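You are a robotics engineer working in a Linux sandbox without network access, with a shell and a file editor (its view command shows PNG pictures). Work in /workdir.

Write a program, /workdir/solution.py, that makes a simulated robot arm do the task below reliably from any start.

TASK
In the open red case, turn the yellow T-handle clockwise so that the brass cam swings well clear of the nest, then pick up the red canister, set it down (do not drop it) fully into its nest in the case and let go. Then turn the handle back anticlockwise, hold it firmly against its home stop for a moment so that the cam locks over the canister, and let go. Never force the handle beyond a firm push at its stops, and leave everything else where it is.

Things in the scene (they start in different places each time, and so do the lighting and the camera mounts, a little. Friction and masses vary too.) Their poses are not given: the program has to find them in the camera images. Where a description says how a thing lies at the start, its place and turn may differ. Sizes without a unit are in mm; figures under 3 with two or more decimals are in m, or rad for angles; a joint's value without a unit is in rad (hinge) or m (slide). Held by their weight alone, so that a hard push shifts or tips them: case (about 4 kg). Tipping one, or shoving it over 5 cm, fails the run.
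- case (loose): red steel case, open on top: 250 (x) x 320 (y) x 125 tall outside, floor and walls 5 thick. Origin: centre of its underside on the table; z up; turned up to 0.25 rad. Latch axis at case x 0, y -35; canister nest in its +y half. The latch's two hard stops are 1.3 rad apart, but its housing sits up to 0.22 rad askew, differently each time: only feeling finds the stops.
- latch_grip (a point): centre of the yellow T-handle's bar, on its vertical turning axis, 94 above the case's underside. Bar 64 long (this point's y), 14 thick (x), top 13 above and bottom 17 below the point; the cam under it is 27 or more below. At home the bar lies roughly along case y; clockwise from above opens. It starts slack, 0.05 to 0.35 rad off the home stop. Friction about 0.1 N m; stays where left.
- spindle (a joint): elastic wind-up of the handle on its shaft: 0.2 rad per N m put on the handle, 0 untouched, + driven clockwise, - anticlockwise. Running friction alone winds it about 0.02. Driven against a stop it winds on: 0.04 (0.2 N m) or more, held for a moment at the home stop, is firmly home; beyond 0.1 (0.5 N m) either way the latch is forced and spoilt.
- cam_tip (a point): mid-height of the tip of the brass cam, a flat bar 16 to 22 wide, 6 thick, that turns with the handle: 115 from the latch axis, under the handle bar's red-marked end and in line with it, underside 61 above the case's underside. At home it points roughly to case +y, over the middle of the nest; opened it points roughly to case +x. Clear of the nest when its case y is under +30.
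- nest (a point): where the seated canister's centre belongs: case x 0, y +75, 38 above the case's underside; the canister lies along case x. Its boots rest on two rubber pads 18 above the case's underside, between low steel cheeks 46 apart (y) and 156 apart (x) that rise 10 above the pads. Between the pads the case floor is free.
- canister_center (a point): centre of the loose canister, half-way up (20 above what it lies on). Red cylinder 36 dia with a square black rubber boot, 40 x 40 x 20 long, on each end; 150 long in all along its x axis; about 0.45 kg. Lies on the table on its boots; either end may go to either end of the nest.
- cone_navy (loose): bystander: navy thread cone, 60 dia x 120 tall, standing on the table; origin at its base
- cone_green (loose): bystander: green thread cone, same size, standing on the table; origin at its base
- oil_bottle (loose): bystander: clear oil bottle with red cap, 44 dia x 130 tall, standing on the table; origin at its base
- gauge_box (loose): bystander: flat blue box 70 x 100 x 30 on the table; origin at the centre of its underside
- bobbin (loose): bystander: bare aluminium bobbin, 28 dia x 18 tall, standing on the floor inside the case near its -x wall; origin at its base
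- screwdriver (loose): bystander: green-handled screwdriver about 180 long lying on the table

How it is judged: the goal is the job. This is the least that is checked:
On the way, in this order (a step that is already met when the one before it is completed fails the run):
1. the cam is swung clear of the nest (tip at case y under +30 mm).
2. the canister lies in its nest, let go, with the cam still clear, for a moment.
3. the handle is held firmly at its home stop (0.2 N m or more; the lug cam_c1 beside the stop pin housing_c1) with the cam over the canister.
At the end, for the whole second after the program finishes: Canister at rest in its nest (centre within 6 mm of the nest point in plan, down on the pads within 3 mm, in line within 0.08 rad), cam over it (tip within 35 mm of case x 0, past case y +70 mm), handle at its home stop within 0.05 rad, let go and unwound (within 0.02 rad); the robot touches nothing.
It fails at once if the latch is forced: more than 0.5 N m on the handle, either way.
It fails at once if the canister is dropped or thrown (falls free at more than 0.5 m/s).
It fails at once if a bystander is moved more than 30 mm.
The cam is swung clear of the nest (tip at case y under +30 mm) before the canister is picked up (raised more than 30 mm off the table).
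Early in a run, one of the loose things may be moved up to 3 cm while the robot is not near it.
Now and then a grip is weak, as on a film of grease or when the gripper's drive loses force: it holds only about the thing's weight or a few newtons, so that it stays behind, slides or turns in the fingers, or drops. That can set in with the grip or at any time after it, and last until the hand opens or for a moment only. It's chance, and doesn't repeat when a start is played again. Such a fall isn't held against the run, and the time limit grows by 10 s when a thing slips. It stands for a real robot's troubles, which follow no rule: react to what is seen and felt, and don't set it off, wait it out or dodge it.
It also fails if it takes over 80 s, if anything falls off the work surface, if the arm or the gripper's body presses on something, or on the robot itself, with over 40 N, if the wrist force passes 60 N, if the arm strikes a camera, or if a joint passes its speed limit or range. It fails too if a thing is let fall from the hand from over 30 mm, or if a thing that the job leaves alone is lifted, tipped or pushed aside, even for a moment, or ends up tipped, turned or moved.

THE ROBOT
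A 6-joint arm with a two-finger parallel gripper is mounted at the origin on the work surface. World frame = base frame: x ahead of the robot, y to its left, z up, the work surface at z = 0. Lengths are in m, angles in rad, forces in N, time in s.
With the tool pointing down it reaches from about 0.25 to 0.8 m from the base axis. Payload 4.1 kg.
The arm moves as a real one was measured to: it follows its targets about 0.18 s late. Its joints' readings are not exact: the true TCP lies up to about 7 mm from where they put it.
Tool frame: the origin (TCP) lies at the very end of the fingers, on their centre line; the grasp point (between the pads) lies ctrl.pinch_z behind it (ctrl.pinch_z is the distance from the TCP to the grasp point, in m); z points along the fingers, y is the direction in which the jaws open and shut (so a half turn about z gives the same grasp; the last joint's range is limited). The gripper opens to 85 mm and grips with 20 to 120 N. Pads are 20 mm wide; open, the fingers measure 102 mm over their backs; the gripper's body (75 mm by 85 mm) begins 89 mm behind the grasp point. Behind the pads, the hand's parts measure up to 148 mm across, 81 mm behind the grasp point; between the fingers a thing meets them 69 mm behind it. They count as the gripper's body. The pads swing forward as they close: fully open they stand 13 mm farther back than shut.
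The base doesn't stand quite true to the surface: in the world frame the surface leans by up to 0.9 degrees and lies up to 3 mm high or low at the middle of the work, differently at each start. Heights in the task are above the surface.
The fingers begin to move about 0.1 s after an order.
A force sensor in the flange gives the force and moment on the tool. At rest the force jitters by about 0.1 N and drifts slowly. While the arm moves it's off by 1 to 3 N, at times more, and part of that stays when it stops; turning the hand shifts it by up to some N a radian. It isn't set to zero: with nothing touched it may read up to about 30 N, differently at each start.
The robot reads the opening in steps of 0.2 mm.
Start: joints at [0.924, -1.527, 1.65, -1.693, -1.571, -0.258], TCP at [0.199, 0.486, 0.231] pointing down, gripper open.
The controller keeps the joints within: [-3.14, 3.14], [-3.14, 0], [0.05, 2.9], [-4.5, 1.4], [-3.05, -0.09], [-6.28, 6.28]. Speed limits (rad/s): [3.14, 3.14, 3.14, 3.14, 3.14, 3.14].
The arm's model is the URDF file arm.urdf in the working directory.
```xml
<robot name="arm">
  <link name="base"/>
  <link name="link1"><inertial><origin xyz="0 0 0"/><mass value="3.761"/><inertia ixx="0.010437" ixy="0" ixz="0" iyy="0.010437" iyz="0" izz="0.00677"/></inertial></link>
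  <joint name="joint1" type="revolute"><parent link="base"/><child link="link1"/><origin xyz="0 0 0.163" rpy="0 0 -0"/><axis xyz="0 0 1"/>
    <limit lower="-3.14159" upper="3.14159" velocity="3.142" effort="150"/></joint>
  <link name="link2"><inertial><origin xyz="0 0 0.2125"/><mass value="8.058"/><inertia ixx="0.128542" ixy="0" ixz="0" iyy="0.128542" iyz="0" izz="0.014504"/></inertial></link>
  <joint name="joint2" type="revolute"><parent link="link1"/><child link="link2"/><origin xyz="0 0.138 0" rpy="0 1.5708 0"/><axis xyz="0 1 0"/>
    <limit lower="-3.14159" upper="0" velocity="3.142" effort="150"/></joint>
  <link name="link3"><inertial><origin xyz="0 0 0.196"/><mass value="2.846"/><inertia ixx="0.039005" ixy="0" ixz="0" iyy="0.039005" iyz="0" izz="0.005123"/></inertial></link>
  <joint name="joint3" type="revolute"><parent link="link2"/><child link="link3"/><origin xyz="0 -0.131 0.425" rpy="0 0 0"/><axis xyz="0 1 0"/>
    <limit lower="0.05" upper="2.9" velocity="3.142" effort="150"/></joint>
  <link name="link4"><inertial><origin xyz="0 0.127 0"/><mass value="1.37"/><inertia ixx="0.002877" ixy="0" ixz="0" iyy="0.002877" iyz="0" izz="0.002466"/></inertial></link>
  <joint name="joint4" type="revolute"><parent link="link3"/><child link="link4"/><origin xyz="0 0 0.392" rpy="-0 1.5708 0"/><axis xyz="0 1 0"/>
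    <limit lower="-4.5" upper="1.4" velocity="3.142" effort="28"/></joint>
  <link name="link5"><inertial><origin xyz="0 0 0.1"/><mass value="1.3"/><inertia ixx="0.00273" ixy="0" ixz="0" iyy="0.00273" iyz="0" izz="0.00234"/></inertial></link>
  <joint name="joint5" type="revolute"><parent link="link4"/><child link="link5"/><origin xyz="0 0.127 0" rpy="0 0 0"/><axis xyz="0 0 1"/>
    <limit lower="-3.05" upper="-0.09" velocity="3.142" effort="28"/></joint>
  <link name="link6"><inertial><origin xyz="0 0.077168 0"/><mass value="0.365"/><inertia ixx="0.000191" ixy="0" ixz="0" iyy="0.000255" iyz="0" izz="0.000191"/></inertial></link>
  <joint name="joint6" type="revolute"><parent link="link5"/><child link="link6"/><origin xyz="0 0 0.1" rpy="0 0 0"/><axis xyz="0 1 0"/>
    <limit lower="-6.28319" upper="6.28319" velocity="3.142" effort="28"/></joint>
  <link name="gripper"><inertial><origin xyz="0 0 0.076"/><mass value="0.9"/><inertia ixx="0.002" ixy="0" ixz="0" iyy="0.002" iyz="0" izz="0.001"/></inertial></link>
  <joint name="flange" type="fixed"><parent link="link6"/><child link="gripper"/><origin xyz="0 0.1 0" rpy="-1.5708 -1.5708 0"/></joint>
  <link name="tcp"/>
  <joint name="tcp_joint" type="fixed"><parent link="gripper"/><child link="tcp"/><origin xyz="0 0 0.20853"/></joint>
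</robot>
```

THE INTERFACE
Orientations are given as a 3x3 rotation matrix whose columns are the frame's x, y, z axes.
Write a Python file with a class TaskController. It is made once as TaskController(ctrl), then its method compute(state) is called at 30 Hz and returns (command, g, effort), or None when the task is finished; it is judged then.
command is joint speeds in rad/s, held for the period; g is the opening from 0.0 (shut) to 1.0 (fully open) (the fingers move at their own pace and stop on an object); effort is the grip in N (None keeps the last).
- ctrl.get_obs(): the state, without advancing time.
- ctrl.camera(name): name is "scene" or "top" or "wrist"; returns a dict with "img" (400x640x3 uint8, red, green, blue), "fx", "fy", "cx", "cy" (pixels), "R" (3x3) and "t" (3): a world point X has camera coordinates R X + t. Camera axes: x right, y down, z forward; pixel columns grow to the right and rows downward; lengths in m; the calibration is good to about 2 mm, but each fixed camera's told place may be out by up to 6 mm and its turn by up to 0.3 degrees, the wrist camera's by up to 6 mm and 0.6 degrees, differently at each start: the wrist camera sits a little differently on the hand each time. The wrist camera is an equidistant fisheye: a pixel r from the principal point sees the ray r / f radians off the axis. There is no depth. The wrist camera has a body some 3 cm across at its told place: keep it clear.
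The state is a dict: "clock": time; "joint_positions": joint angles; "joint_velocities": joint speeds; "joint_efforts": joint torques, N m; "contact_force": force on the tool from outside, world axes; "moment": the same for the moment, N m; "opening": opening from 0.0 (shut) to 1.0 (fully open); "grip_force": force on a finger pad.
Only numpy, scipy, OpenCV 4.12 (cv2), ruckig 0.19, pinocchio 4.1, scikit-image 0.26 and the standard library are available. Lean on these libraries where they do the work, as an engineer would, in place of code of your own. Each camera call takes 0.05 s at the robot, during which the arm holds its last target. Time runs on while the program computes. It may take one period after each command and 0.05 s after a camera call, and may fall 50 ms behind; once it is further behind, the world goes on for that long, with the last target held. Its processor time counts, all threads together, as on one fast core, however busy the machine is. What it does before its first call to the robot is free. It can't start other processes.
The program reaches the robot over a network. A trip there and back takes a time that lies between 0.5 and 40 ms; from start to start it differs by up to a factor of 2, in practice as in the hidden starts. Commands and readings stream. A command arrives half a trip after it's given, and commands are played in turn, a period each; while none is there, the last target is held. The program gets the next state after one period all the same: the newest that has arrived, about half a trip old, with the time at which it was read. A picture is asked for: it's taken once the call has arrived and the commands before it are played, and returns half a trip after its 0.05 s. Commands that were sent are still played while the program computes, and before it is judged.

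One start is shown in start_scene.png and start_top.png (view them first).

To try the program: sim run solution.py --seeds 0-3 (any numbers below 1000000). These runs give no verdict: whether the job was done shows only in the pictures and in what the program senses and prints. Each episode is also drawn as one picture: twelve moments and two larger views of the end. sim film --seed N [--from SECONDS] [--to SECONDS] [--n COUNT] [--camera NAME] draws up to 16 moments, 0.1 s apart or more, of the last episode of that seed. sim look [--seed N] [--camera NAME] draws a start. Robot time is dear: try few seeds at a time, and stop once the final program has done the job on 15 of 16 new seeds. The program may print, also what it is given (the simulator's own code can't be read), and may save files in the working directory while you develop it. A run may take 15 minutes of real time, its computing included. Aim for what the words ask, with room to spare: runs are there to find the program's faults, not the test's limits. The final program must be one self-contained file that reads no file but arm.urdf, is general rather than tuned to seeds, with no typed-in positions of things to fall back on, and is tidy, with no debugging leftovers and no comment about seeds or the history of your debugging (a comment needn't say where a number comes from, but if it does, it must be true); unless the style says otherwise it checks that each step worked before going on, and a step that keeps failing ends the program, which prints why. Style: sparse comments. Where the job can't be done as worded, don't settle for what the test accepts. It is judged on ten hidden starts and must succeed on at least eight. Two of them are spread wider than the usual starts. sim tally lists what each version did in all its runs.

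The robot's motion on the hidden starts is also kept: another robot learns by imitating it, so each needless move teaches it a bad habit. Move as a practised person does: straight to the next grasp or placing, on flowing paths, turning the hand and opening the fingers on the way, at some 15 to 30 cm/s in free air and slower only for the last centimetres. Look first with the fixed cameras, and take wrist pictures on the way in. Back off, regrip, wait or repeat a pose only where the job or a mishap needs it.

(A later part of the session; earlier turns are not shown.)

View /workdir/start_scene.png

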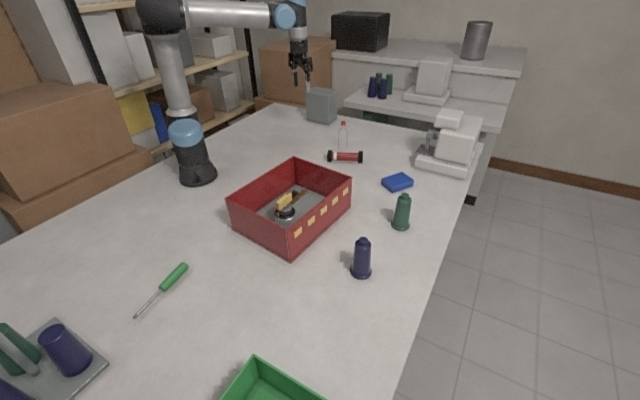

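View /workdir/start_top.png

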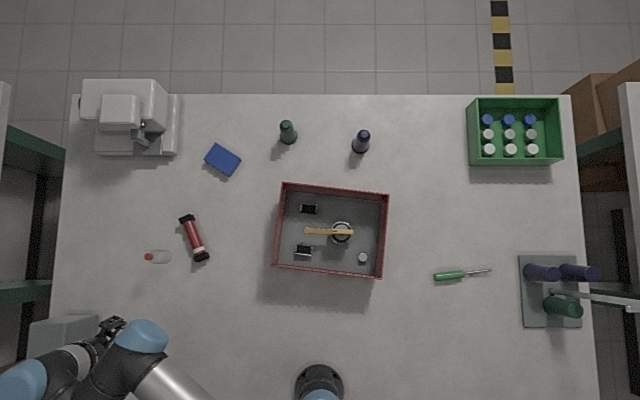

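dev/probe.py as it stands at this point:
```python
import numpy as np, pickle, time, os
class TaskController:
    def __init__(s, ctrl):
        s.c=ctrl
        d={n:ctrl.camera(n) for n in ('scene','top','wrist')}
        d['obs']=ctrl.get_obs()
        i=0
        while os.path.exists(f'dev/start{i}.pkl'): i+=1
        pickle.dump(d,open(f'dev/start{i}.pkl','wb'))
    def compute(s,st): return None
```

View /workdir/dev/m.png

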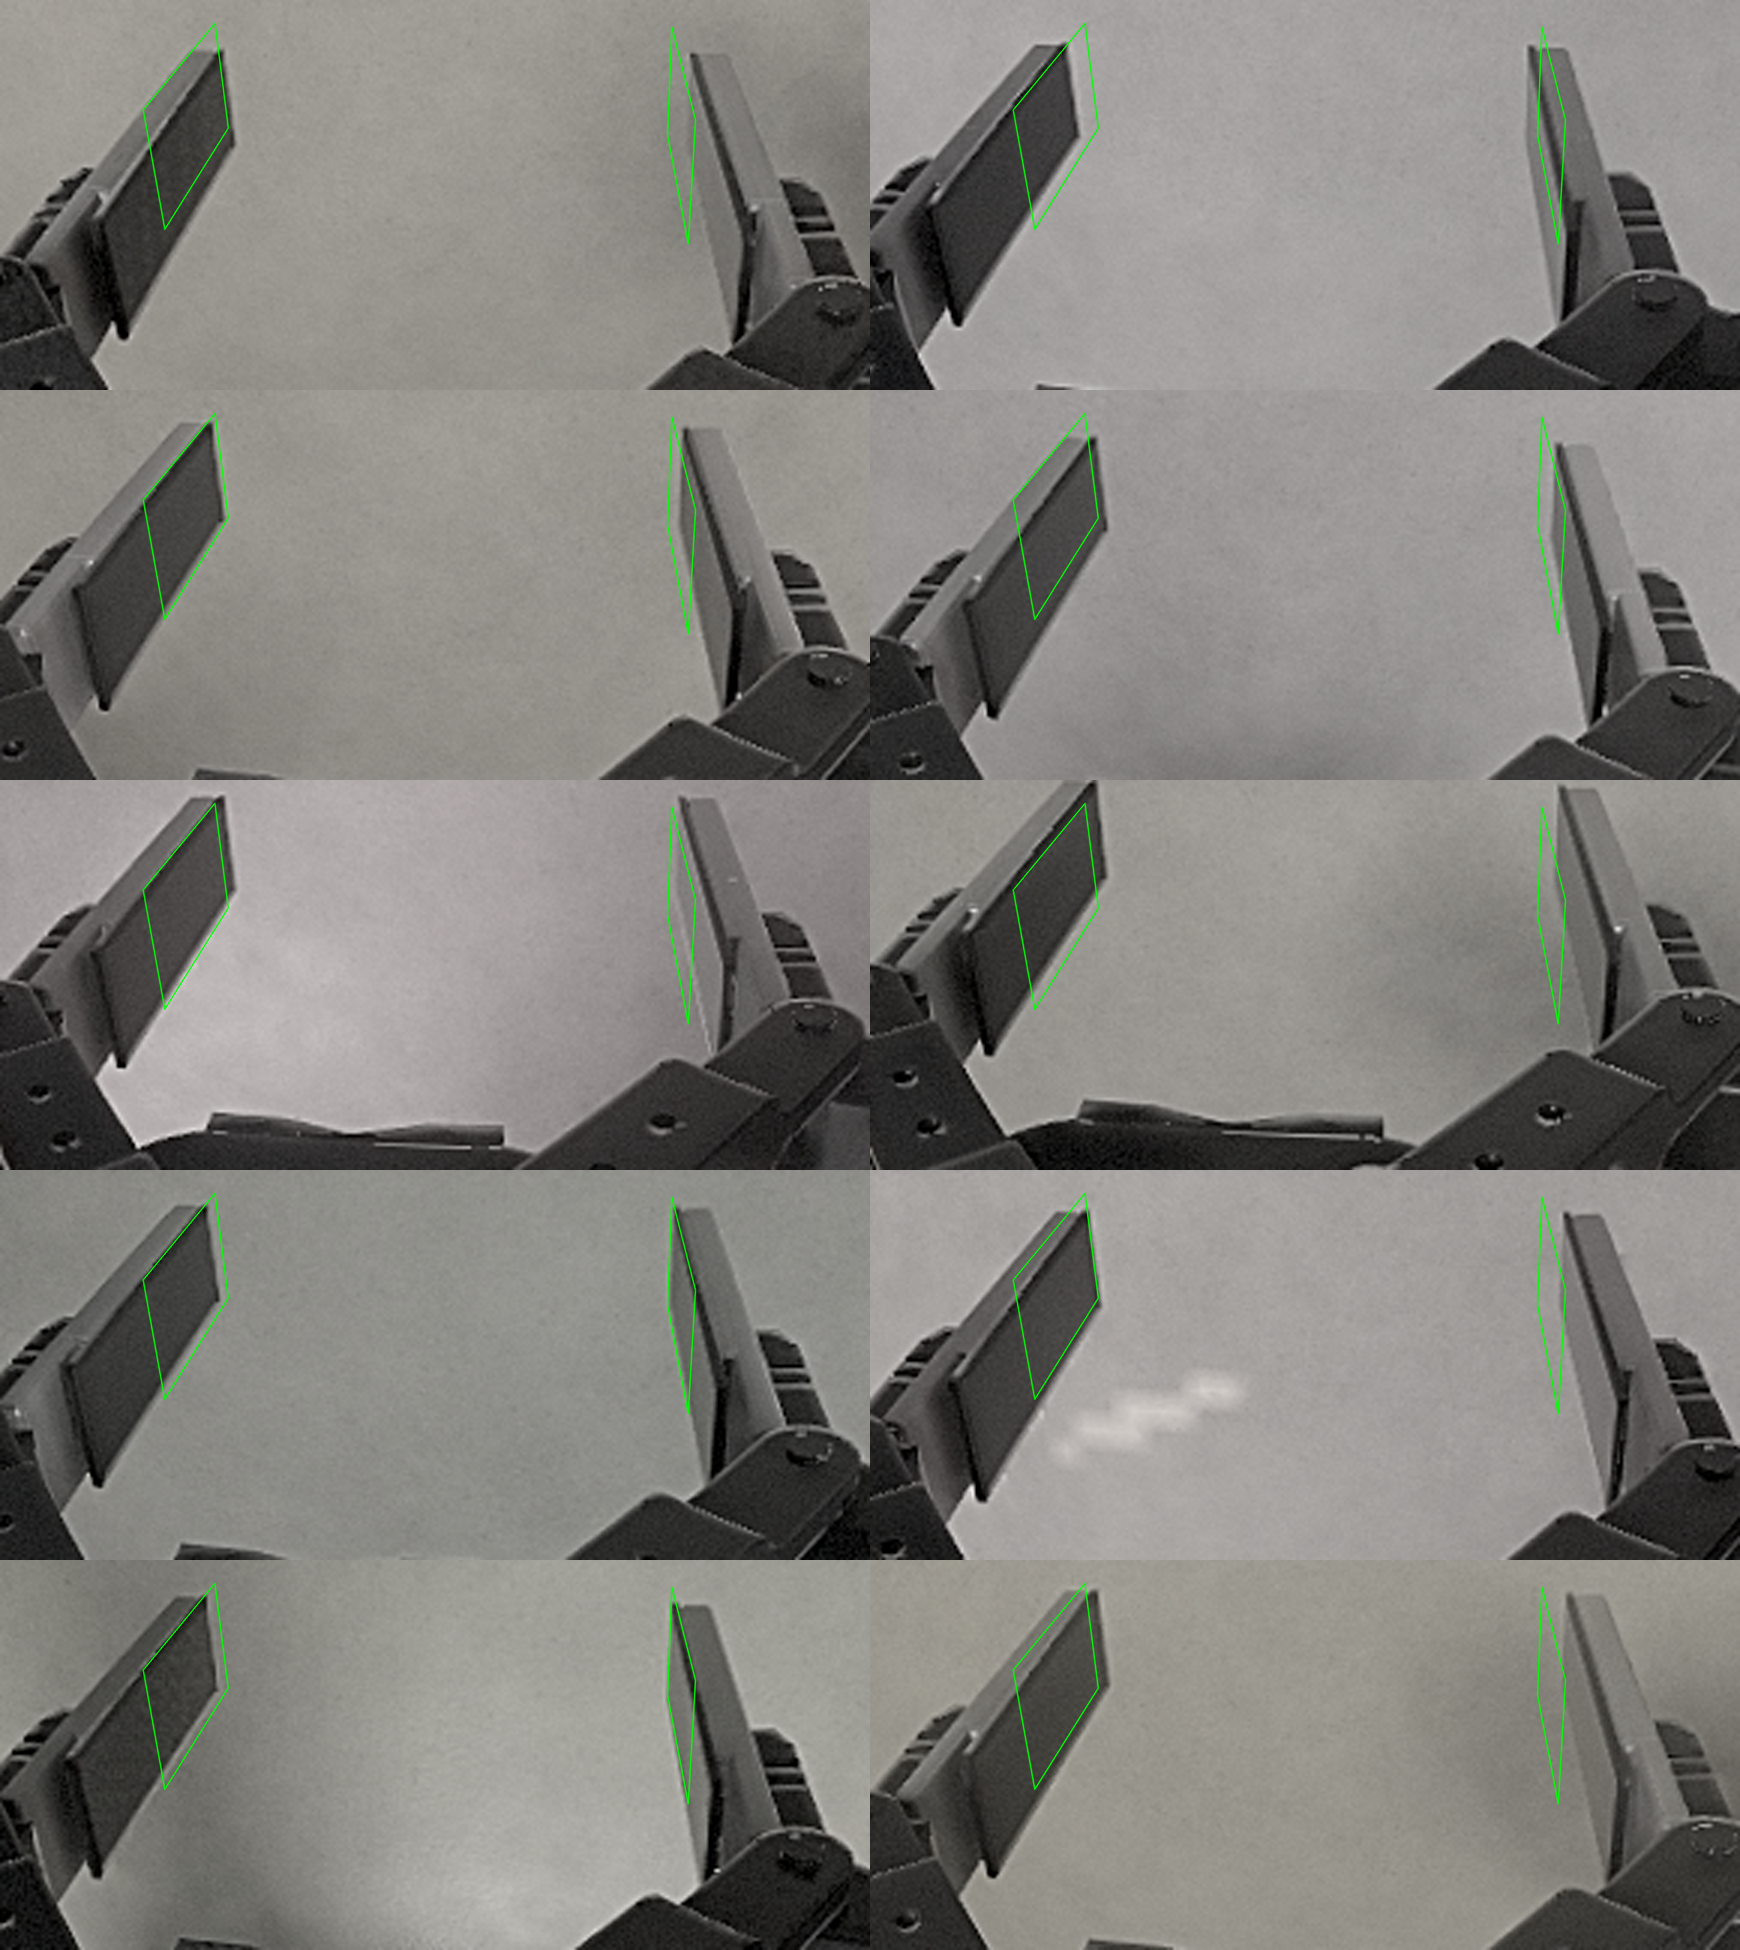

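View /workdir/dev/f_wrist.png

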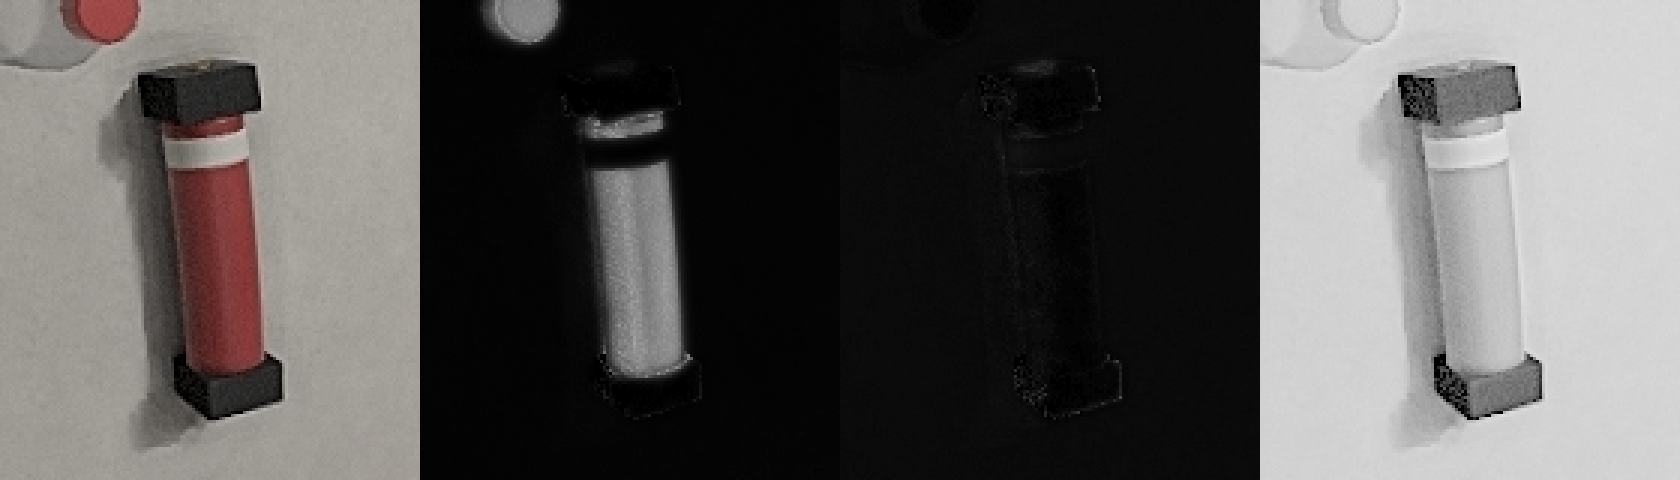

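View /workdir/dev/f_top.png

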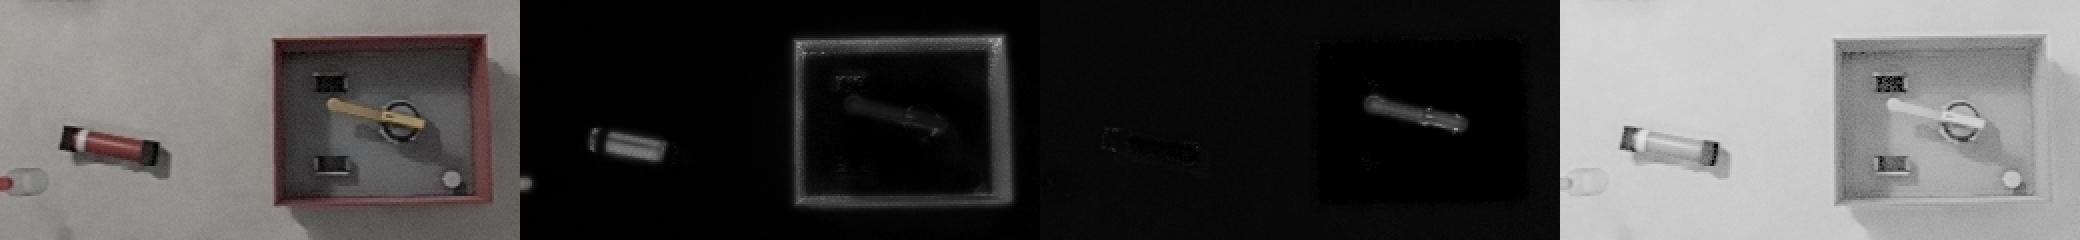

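```bash
cd /workdir; cat > dev/vis.py <<'E'
import cv2
import numpy as np
import pinocchio as pin
from ruckig import InputParameter, Ruckig, Synchronization, Trajectory

cv2.setNumThreads(1)

DT = 1 / 30
CASE_HALF, WALL, RIM = np.array([0.125, 0.160]), 0.005, 0.125
GRIP = np.array([0.0, -0.035, 0.094])
NEST = np.array([0.0, 0.075, 0.038])
CAM_LENGTH, CAM_TOP = 0.115, 0.067
CAN_HALF, CAN_RADIUS, BOOT_HALF, BOOT_LENGTH = 0.075, 0.018, 0.020, 0.020
PAD_TIP, PAD_LENGTH, PAD_RUBBER, PAD_BACK = -0.013, 0.058, 0.0015, 0.007
LUMA, RED, YELLOW, BRIGHT = range(4)


def wrap(angle, period=2 * np.pi):
    return (angle + period / 2) % period - period / 2


def unit(v):
    return v / np.linalg.norm(v, axis=-1, keepdims=True)


def planar(position, yaw):
    return pin.SE3(pin.rpy.rpyToMatrix(0.0, 0.0, yaw), np.array(position, float))


def heading(pose):
    return np.arctan2(pose.rotation[1, 0], pose.rotation[0, 0])


def apply(pose, points):
    return points @ pose.rotation.T + pose.translation


def nudge(pose, delta):
    """Shift and turn a pose in its own frame."""
    return pose * pin.SE3(pin.exp3(np.array(delta[3:])), np.array(delta[:3]))


class View:
    """A picture, split into luma, redness, yellowness and brightness, with its camera."""

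    def __init__(self, shot, fisheye):
        self.fisheye = fisheye
        self.f = np.array([shot["fx"], shot["fy"]])
        self.c = np.array([shot["cx"], shot["cy"]])
        self.pose = pin.SE3(np.array(shot["R"], float), np.array(shot["t"], float)).inverse()
        r, g, b = cv2.split(shot["img"].astype(np.float32))
        self.planes = [0.3 * r + 0.59 * g + 0.11 * b, r - 2 * g + b + np.minimum(g - b, 0), g - b, cv2.max(r, g)]
        self.blocked = np.zeros(r.shape, np.float32)

    def project(self, points):
        p = (points - self.pose.translation) @ self.pose.rotation
        if not self.fisheye:
            return self.c + self.f * p[..., :2] / p[..., 2:]
        r = np.hypot(p[..., :1], p[..., 1:2]) + 1e-12
        return self.c + self.f * p[..., :2] * np.arctan2(r, p[..., 2:]) / r

    def sample(self, image, pixels, outside=0.0):
        grid = pixels.astype(np.float32).reshape(-1, pixels.shape[-2], 2)
        out = cv2.remap(image, grid, None, cv2.INTER_LINEAR, borderValue=outside)
        return out.reshape(pixels.shape[:-1])

    def read(self, plane, points):
        return self.sample(self.planes[plane], self.project(points))


def segment(a, b, rising, plane, count=10, trim=0.08):
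    """Edge samples as rows: point, tangent, direction in which the plane's value rises, plane."""
    a, b = np.array(a, float), np.array(b, float)
    rows = np.empty((count, 10))
    rows[:, :3] = a + np.linspace(trim, 1 - trim, count)[:, None] * (b - a)
    rows[:, 3:] = [*unit(b - a), *rising, plane]
    return rows


def box_outline(centre, half, eye, plane, sign, count=5):
    """Silhouette of a box that is brighter (sign 1) or darker (-1) than what is behind it."""
    centre, half, axes, rows = np.array(centre), np.array(half), np.eye(3), []
    for i, j, k in ((0, 1, 2), (1, 2, 0), (2, 0, 1)):
        for si in (-1, 1):
            for sj in (-1, 1):
                if (si * (eye[i] - centre[i]) > half[i]) != (sj * (eye[j] - centre[j]) > half[j]):
                    out = si * axes[i] + sj * axes[j]
                    mid, run = centre + out * half, axes[k] * half
                    rows.append(segment(mid - run, mid + run, -sign * out, plane, count, 0.18))
    return np.vstack(rows)


def seen_through_opening(rows, eye):
    p = rows[:, :3]
    at_rim = p + (eye - p) * (RIM - p[:, 2:]) / (eye[2] - p[:, 2:])
    return rows[np.all(np.abs(at_rim[:, :2]) < CASE_HALF - WALL, axis=1)]


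def case_edges(eye):
    rows, axes = [], np.eye(3)
    for i in (0, 1):
        for s in (-1, 1):
            out, run, up = s * axes[i], axes[1 - i] * (CASE_HALF[1 - i] - WALL), axes[2]
            outer, inner = out * CASE_HALF[i], out * (CASE_HALF[i] - WALL)
            line = lambda mid, rising: segment(mid - run, mid + run, rising, RED, 24, 0.04)
            if s * eye[i] < CASE_HALF[i]:
                rows += [line(outer + RIM * up, -out), seen_through_opening(line(inner + WALL * up, out), eye)]
            else:
                rows += [line(outer, -out), line(inner + RIM * up, out)]
    return np.vstack(rows)


def canister_edges(eye):
    rows = []
    towards = unit(eye * [0, 1, 1])
    across = np.cross([1.0, 0, 0], towards)
    sine = CAN_RADIUS / np.hypot(eye[1], eye[2])
    run = np.array([CAN_HALF - BOOT_LENGTH, 0, 0])
    for s in (-1, 1):
        out = sine * towards + s * np.sqrt(1 - sine ** 2) * across
        rows.append(segment(CAN_RADIUS * out - run, CAN_RADIUS * out + run, -out, RED, 16, 0.12))
        rows.append(box_outline([s * (CAN_HALF - BOOT_LENGTH / 2), 0, 0],
                                [BOOT_LENGTH / 2, BOOT_HALF, BOOT_HALF], eye, BRIGHT, -1))
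    return np.vstack(rows)


def pad_edges(eye):
    """The open hand's rubber pads, in the tool frame."""
    rows, rear = [], PAD_TIP - PAD_LENGTH
    for s in (-1, 1):
        face, out = s * 0.0425, np.array([0, s, 0])
        rubber, back = face + s * PAD_RUBBER, face + s * PAD_BACK
        rows += [segment([0.01, rubber, PAD_TIP], [0.01, rubber, rear], out, LUMA, 14),
                 segment([0.01, face, PAD_TIP], [0.01, back, PAD_TIP], [0, 0, 1], LUMA, 8, 0.15),
                 segment([0.01, face, PAD_TIP], [-0.01, face, PAD_TIP], -out, LUMA, 10),
                 segment([-0.01, face, PAD_TIP], [-0.01, face, rear], -out, LUMA, 14)]
    return np.vstack(rows)


def image_edges(view, pose, rows):
    """Pixels, normals and pose Jacobians of the edge samples that are in plain view."""
    p = rows[:, :3]
    moved = np.stack([p, p + 1e-4 * rows[:, 3:6], p + 1e-4 * rows[:, 6:9], *(p + 1e-4 * a for a in np.eye(3))])
    u = view.project(apply(pose, moved))
    d = (u[1:] - u[0]) / 1e-4
    normal = unit(d[0][:, ::-1] * [1, -1])
    normal *= np.sign(np.sum(normal * d[1], 1, keepdims=True))
    shift = np.einsum("knj,nj->nk", d[2:], normal)
    jacobian = np.hstack([shift, np.cross(p, shift)])
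    keep = view.sample(view.blocked, u[0], outside=1.0) == 0
    return u[0][keep], normal[keep], jacobian[keep], rows[keep, 9].astype(int)


def edge_profiles(view, pixels, normal, plane, reach):
    """Rise of each sample's plane along its normal, from -reach to reach pixels."""
    steps = np.arange(-reach - 2, reach + 3)
    where = pixels[:, None] + normal[:, None] * steps[:, None]
    where = np.clip(where, 0, np.array(view.blocked.shape[::-1]) - 1)
    rise = np.zeros((len(pixels), 2 * reach + 1))
    for k in np.unique(plane):
        v = view.sample(view.planes[k], where[plane == k])
        wide = k in (RED, YELLOW)
        rise[plane == k] = (v[:, 3:-1] - v[:, 1:-3] + v[:, 4:] - v[:, :-4]) / 2 if wide else v[:, 3:-1] - v[:, 1:-3]
    return rise


def search(view, model, pose, span, turn=0.0):
    """Best pose on a grid of shifts and turns in the model's own xy plane."""
    rows = model(pose.actInv(view.pose.translation))
    pixels, normal, jacobian, plane = image_edges(view, pose, rows)
    if len(pixels) < 12:
        return pose
    scale = np.abs(jacobian[:, [0, 1, 5]]).max(0)
    ranges = [np.linspace(-w, w, 2 * min(int(np.ceil(w * k / 2.5)), 12) + 1) for w, k in zip((span, span, turn), scale)]
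    grid = np.stack(np.meshgrid(*ranges), -1).reshape(-1, 3).astype(np.float32)
    offsets = np.rint(grid @ jacobian[:, [0, 1, 5]].T.astype(np.float32)).astype(int)
    reach = np.abs(offsets).max()
    rise = np.clip(edge_profiles(view, pixels, normal, plane, reach), 0, 25).astype(np.float32)
    rise = cv2.GaussianBlur(cv2.dilate(rise, np.ones((1, 3))), (7, 1), 1.5)
    x, y, yaw = grid[rise[np.arange(len(pixels)), offsets + reach].sum(1).argmax()]
    return pose * planar([x, y, 0], float(yaw))


def fit(views, model, pose, sigma, prior=None, reaches=(8, 5, 3, 3)):
    """Robust fit of a model's edges. Returns the pose and the share of edge samples it explains."""
    prior, stiffness, share = prior or pose, 1 / np.square(sigma), 0.0
    for reach in reaches:
        jacobians, gaps, weights = [], [], []
        for view in views:
            pixels, normal, jacobian, plane = image_edges(view, pose, model(pose.actInv(view.pose.translation)))
            if not len(pixels):
                continue
            rise = edge_profiles(view, pixels, normal, plane, reach + 1)
            steps = np.arange(-reach, reach + 1)
            peaks = rise[:, 1:-1] * (rise[:, 1:-1] >= np.maximum(rise[:, :-2], rise[:, 2:]))
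            best = (peaks * np.exp(-0.5 * (steps / reach) ** 2)).argmax(1)
            n = np.arange(len(best))
            a, b, c = (rise[n, best + k] for k in range(3))
            gaps.append(steps[best] + np.clip((c - a) / (2 * np.maximum(2 * b - a - c, 1e-6)), -0.5, 0.5))
            weights.append(np.clip((peaks[n, best] - 4) / 10, 0, 1))
            jacobians.append(jacobian)
        if sum(map(len, gaps)) < 20:
            return pose, 0.0
        J, gap, weight = np.vstack(jacobians), np.concatenate(gaps), np.concatenate(weights)
        back = pose.inverse() * prior
        pull, delta = np.r_[back.translation, pin.log3(back.rotation)], np.zeros(6)
        for width in np.geomspace(reach / 2, 0.7, 5):
            w = weight / (1 + ((gap - J @ delta) / width) ** 2)
            delta = np.linalg.solve((J.T * w) @ J + np.diag(stiffness), (J.T * w) @ gap + stiffness * pull)
        pose = nudge(pose, delta)
        share = np.mean((np.abs(gap - J @ delta) < 1.5) & (weight > 0.1))
    return pose, share


def floor_plan(view, plane, height, step):
    """The picture drawn onto a level plane over the arm's reach; also the cells' places."""
    x, y = np.meshgrid(np.arange(0.1, 0.9, step), np.arange(-0.7, 0.7, step), indexing="ij")
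    cells = np.dstack([x, y, np.full_like(x, height)])
    return view.read(plane, cells), cells


def best_match(plan, cells, step, size, template, yaws):
    """Score and pose of the best match of template(x, y) in a floor plan."""
    axis = np.arange(-int(size / step), int(size / step) + 1) * step
    x, y = np.meshgrid(axis, axis, indexing="ij")
    best = -np.inf, None
    for yaw in yaws:
        c, s = np.cos(yaw), np.sin(yaw)
        kernel = template(np.abs(c * x + s * y), np.abs(c * y - s * x)).astype(np.float32)
        _, score, _, (j, i) = cv2.minMaxLoc(cv2.filter2D(plan, -1, kernel / kernel[kernel > 0].sum()))
        if score > best[0]:
            best = score, planar(cells[i, j], yaw)
    return best


def find_case(top):
    def rim(x, y):
        out = np.maximum(x - CASE_HALF[0], y - CASE_HALF[1])
        return 1.0 * (np.abs(out + 0.005) < 0.008) - 0.5 * (np.abs(out - 0.018) < 0.008)

    plan, cells = floor_plan(top, RED, RIM, 0.007)
    _, pose = best_match(np.clip(plan, 0, 25), cells, 0.007, 0.24, rim, np.arange(-0.48, 0.5, 0.06))
    pose = pose * planar([0, 0, -RIM], 0.0)
    return fit([top], case_edges, pose, [0.02, 0.02, 0.002, 0.002, 0.002, 0.1], reaches=(5, 3, 3))


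def handle_angle(view, case):
    """The cam's bearing, clockwise from case +y, from where the picture is yellow."""
    angles = np.arange(-0.5, 1.8, 0.01)
    along, across = np.meshgrid(np.linspace(0.045, 0.105, 13), np.linspace(-0.011, 0.011, 9))
    along, across = along.ravel(), across.ravel()
    s, c = np.sin(angles)[:, None], np.cos(angles)[:, None]
    points = np.stack([s * along + c * across, GRIP[1] + c * along - s * across, 0 * s * along + CAM_TOP - 0.002], -1)
    score = np.clip(view.read(YELLOW, apply(case, points)), 0, 40).mean(1)
    weight = np.clip(score - 0.7 * score.max(), 0, None)
    return (angles @ weight / weight.sum(), score.max()) if weight.sum() else (0.0, 0.0)
E
cat > dev/ut.py <<'E'
import pickle,sys,time
sys.path.insert(0,'/workdir/dev')
import numpy as np,cv2,pinocchio as pin
np.set_printoptions(precision=2,suppress=True,linewidth=170)
_m=pin.buildModelFromUrdf('/workdir/arm.urdf');_D=_m.createData();_f=_m.getFrameId('tcp')
def fk(q):
    pin.framesForwardKinematics(_m,_D,np.array(q));return _D.oMf[_f].copy()
def draw(V,img,view,items,z=2,crop=None):
    x0,y0,x1,y1=crop or (0,0,640,400)
    im=cv2.resize(np.ascontiguousarray(img[y0:y1,x0:x1,::-1]),None,fx=z,fy=z,interpolation=cv2.INTER_CUBIC)
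    for model,pose in items:
        u,n,J,pl=V.image_edges(view,pose,model(pose.actInv(view.pose.translation)))
        for p in u:
            cv2.circle(im,tuple(np.int32(((p-[x0,y0]+.5)*z-.5)*16)),16,(0,255,0),-1,cv2.LINE_AA,4)
    return im
def tile(ims,n,fn='/workdir/dev/m.png'):
    ims=list(ims)
    while len(ims)%n: ims.append(ims[0]*0)
    cv2.imwrite(fn,np.vstack([np.hstack(ims[i:i+n]) for i in range(0,len(ims),n)]))
def vec(T): return np.r_[T.translation*1000,pin.log3(T.rotation)*1000]
E
cat > dev/t1.py <<'E'
from ut import *
import vis as V
ims=[];im2=[];ds=[]
for i in range(12):
    d=pickle.load(open(f'dev/start{i}.pkl','rb'))
    t=time.process_time()
    top=V.View(d['top'],False);case,sh=V.find_case(top);a=V.handle_angle(top,case)
    t1=time.process_time()
    w=V.View(d['wrist'],True);T=fk(d['obs']['joint_positions'])
    p=V.search(w,V.pad_edges,T,0.009)
    p,s=V.fit([w],V.pad_edges,p,[.004]*3+[.006]*3,T,reaches=(4,3,2,2))
    ds.append(vec(T.inverse()*p))
    print(i,vec(case),round(sh,2),np.array(a),'%.3f %.3f'%(t1-t,time.process_time()-t1),ds[-1],round(s,2))
    ims.append(draw(V,d['top']['img'],top,[(V.case_edges,case)],2,(220,110,470,320)))
    im2.append(draw(V,d['wrist']['img'],w,[(V.pad_edges,p)],3,(130,225,420,355)))
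print(np.mean(ds,0),np.std(ds,0))
tile(ims,4);tile(im2[:8],2,'dev/z.png')
E
python dev/t1.py
```

View /workdir/dev/m.png

View /workdir/dev/z.png

```text
0 [ 549.25  -94.18    3.62    0.32    1.33 -249.14] 0.97 [ 0.31 22.7 ] 0.067 0.018 [-2.3   3.04 -5.25  4.1  -0.3  -2.25] 0.9
1 [633.07  34.92   0.3    0.51   0.92 224.82] 0.8 [ 0.4  16.52] 0.063 0.015 [-1.83 -2.69 -3.67  2.69  2.52 -3.74] 0.91
2 [478.77 -40.15   2.82  -0.23  -1.33  37.31] 0.94 [ 0.24 19.56] 0.058 0.013 [ 1.09  1.4  -5.56  3.3   1.57  0.63] 0.85
3 [ 548.99  -14.58    2.93    0.92    1.47 -205.55] 0.99 [-0.08 17.89] 0.049 0.011 [-3.53  2.41 -1.79 -2.1   2.3   2.01] 0.87
4 [ 640.46  -25.41    0.22   -0.14    1.34 -215.41] 0.87 [ 0.06 19.59] 0.050 0.010 [ 1.68  1.44  1.71 -0.88  1.49 -3.57] 0.88
5 [ 636.19  -71.63   -2.05    0.52    0.86 -113.97] 0.89 [ 0.03 17.72] 0.049 0.009 [ 5.03  2.88 -0.22 -0.14  1.43  4.44] 0.96
6 [ 578.63  -52.06    0.72    0.91    0.75 -139.03] 0.98 [ 0.18 22.12] 0.051 0.012 [ 0.2  -0.17 -4.16  1.1   2.57 -3.68] 0.87
7 [527.18 -17.23   2.39   0.07   0.37 -58.86] 0.84 [ 0.18 15.17] 0.056 0.010 [ 0.24  3.13 -7.06  2.69  3.11 -3.32] 0.82
8 [461.97 -29.64   4.15  -0.38   0.39 142.36] 1.0 [ 0.22 17.63] 0.055 0.010 [-0.79 -0.58 -3.81 -0.57  5.17  1.73] 0.83
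9 [ 534.91 -137.56    1.23    0.54   -0.45  136.23] 0.88 [-0.03 18.36] 0.053 0.010 [ 1.04  3.94 -4.14 -0.93  1.   -0.98] 0.95
10 [ 429.32 -162.39    0.85    1.33   -0.8  -232.59] 0.97 [ 0.02 22.19] 0.049 0.010 [-4.07  3.47 -0.19 -2.03  2.26  3.29] 0.95
11 [ 633.99  -38.99    1.41    0.54    0.8  -177.25] 0.82 [ 0.16 18.42] 0.052 0.011 [-2.66 -2.54 -0.24  2.19  0.13 -3.81] 0.93
[-0.49  1.31 -2.86  0.78  1.94 -0.77] [2.46 2.2  2.56 2.07 1.37 2.92]
```

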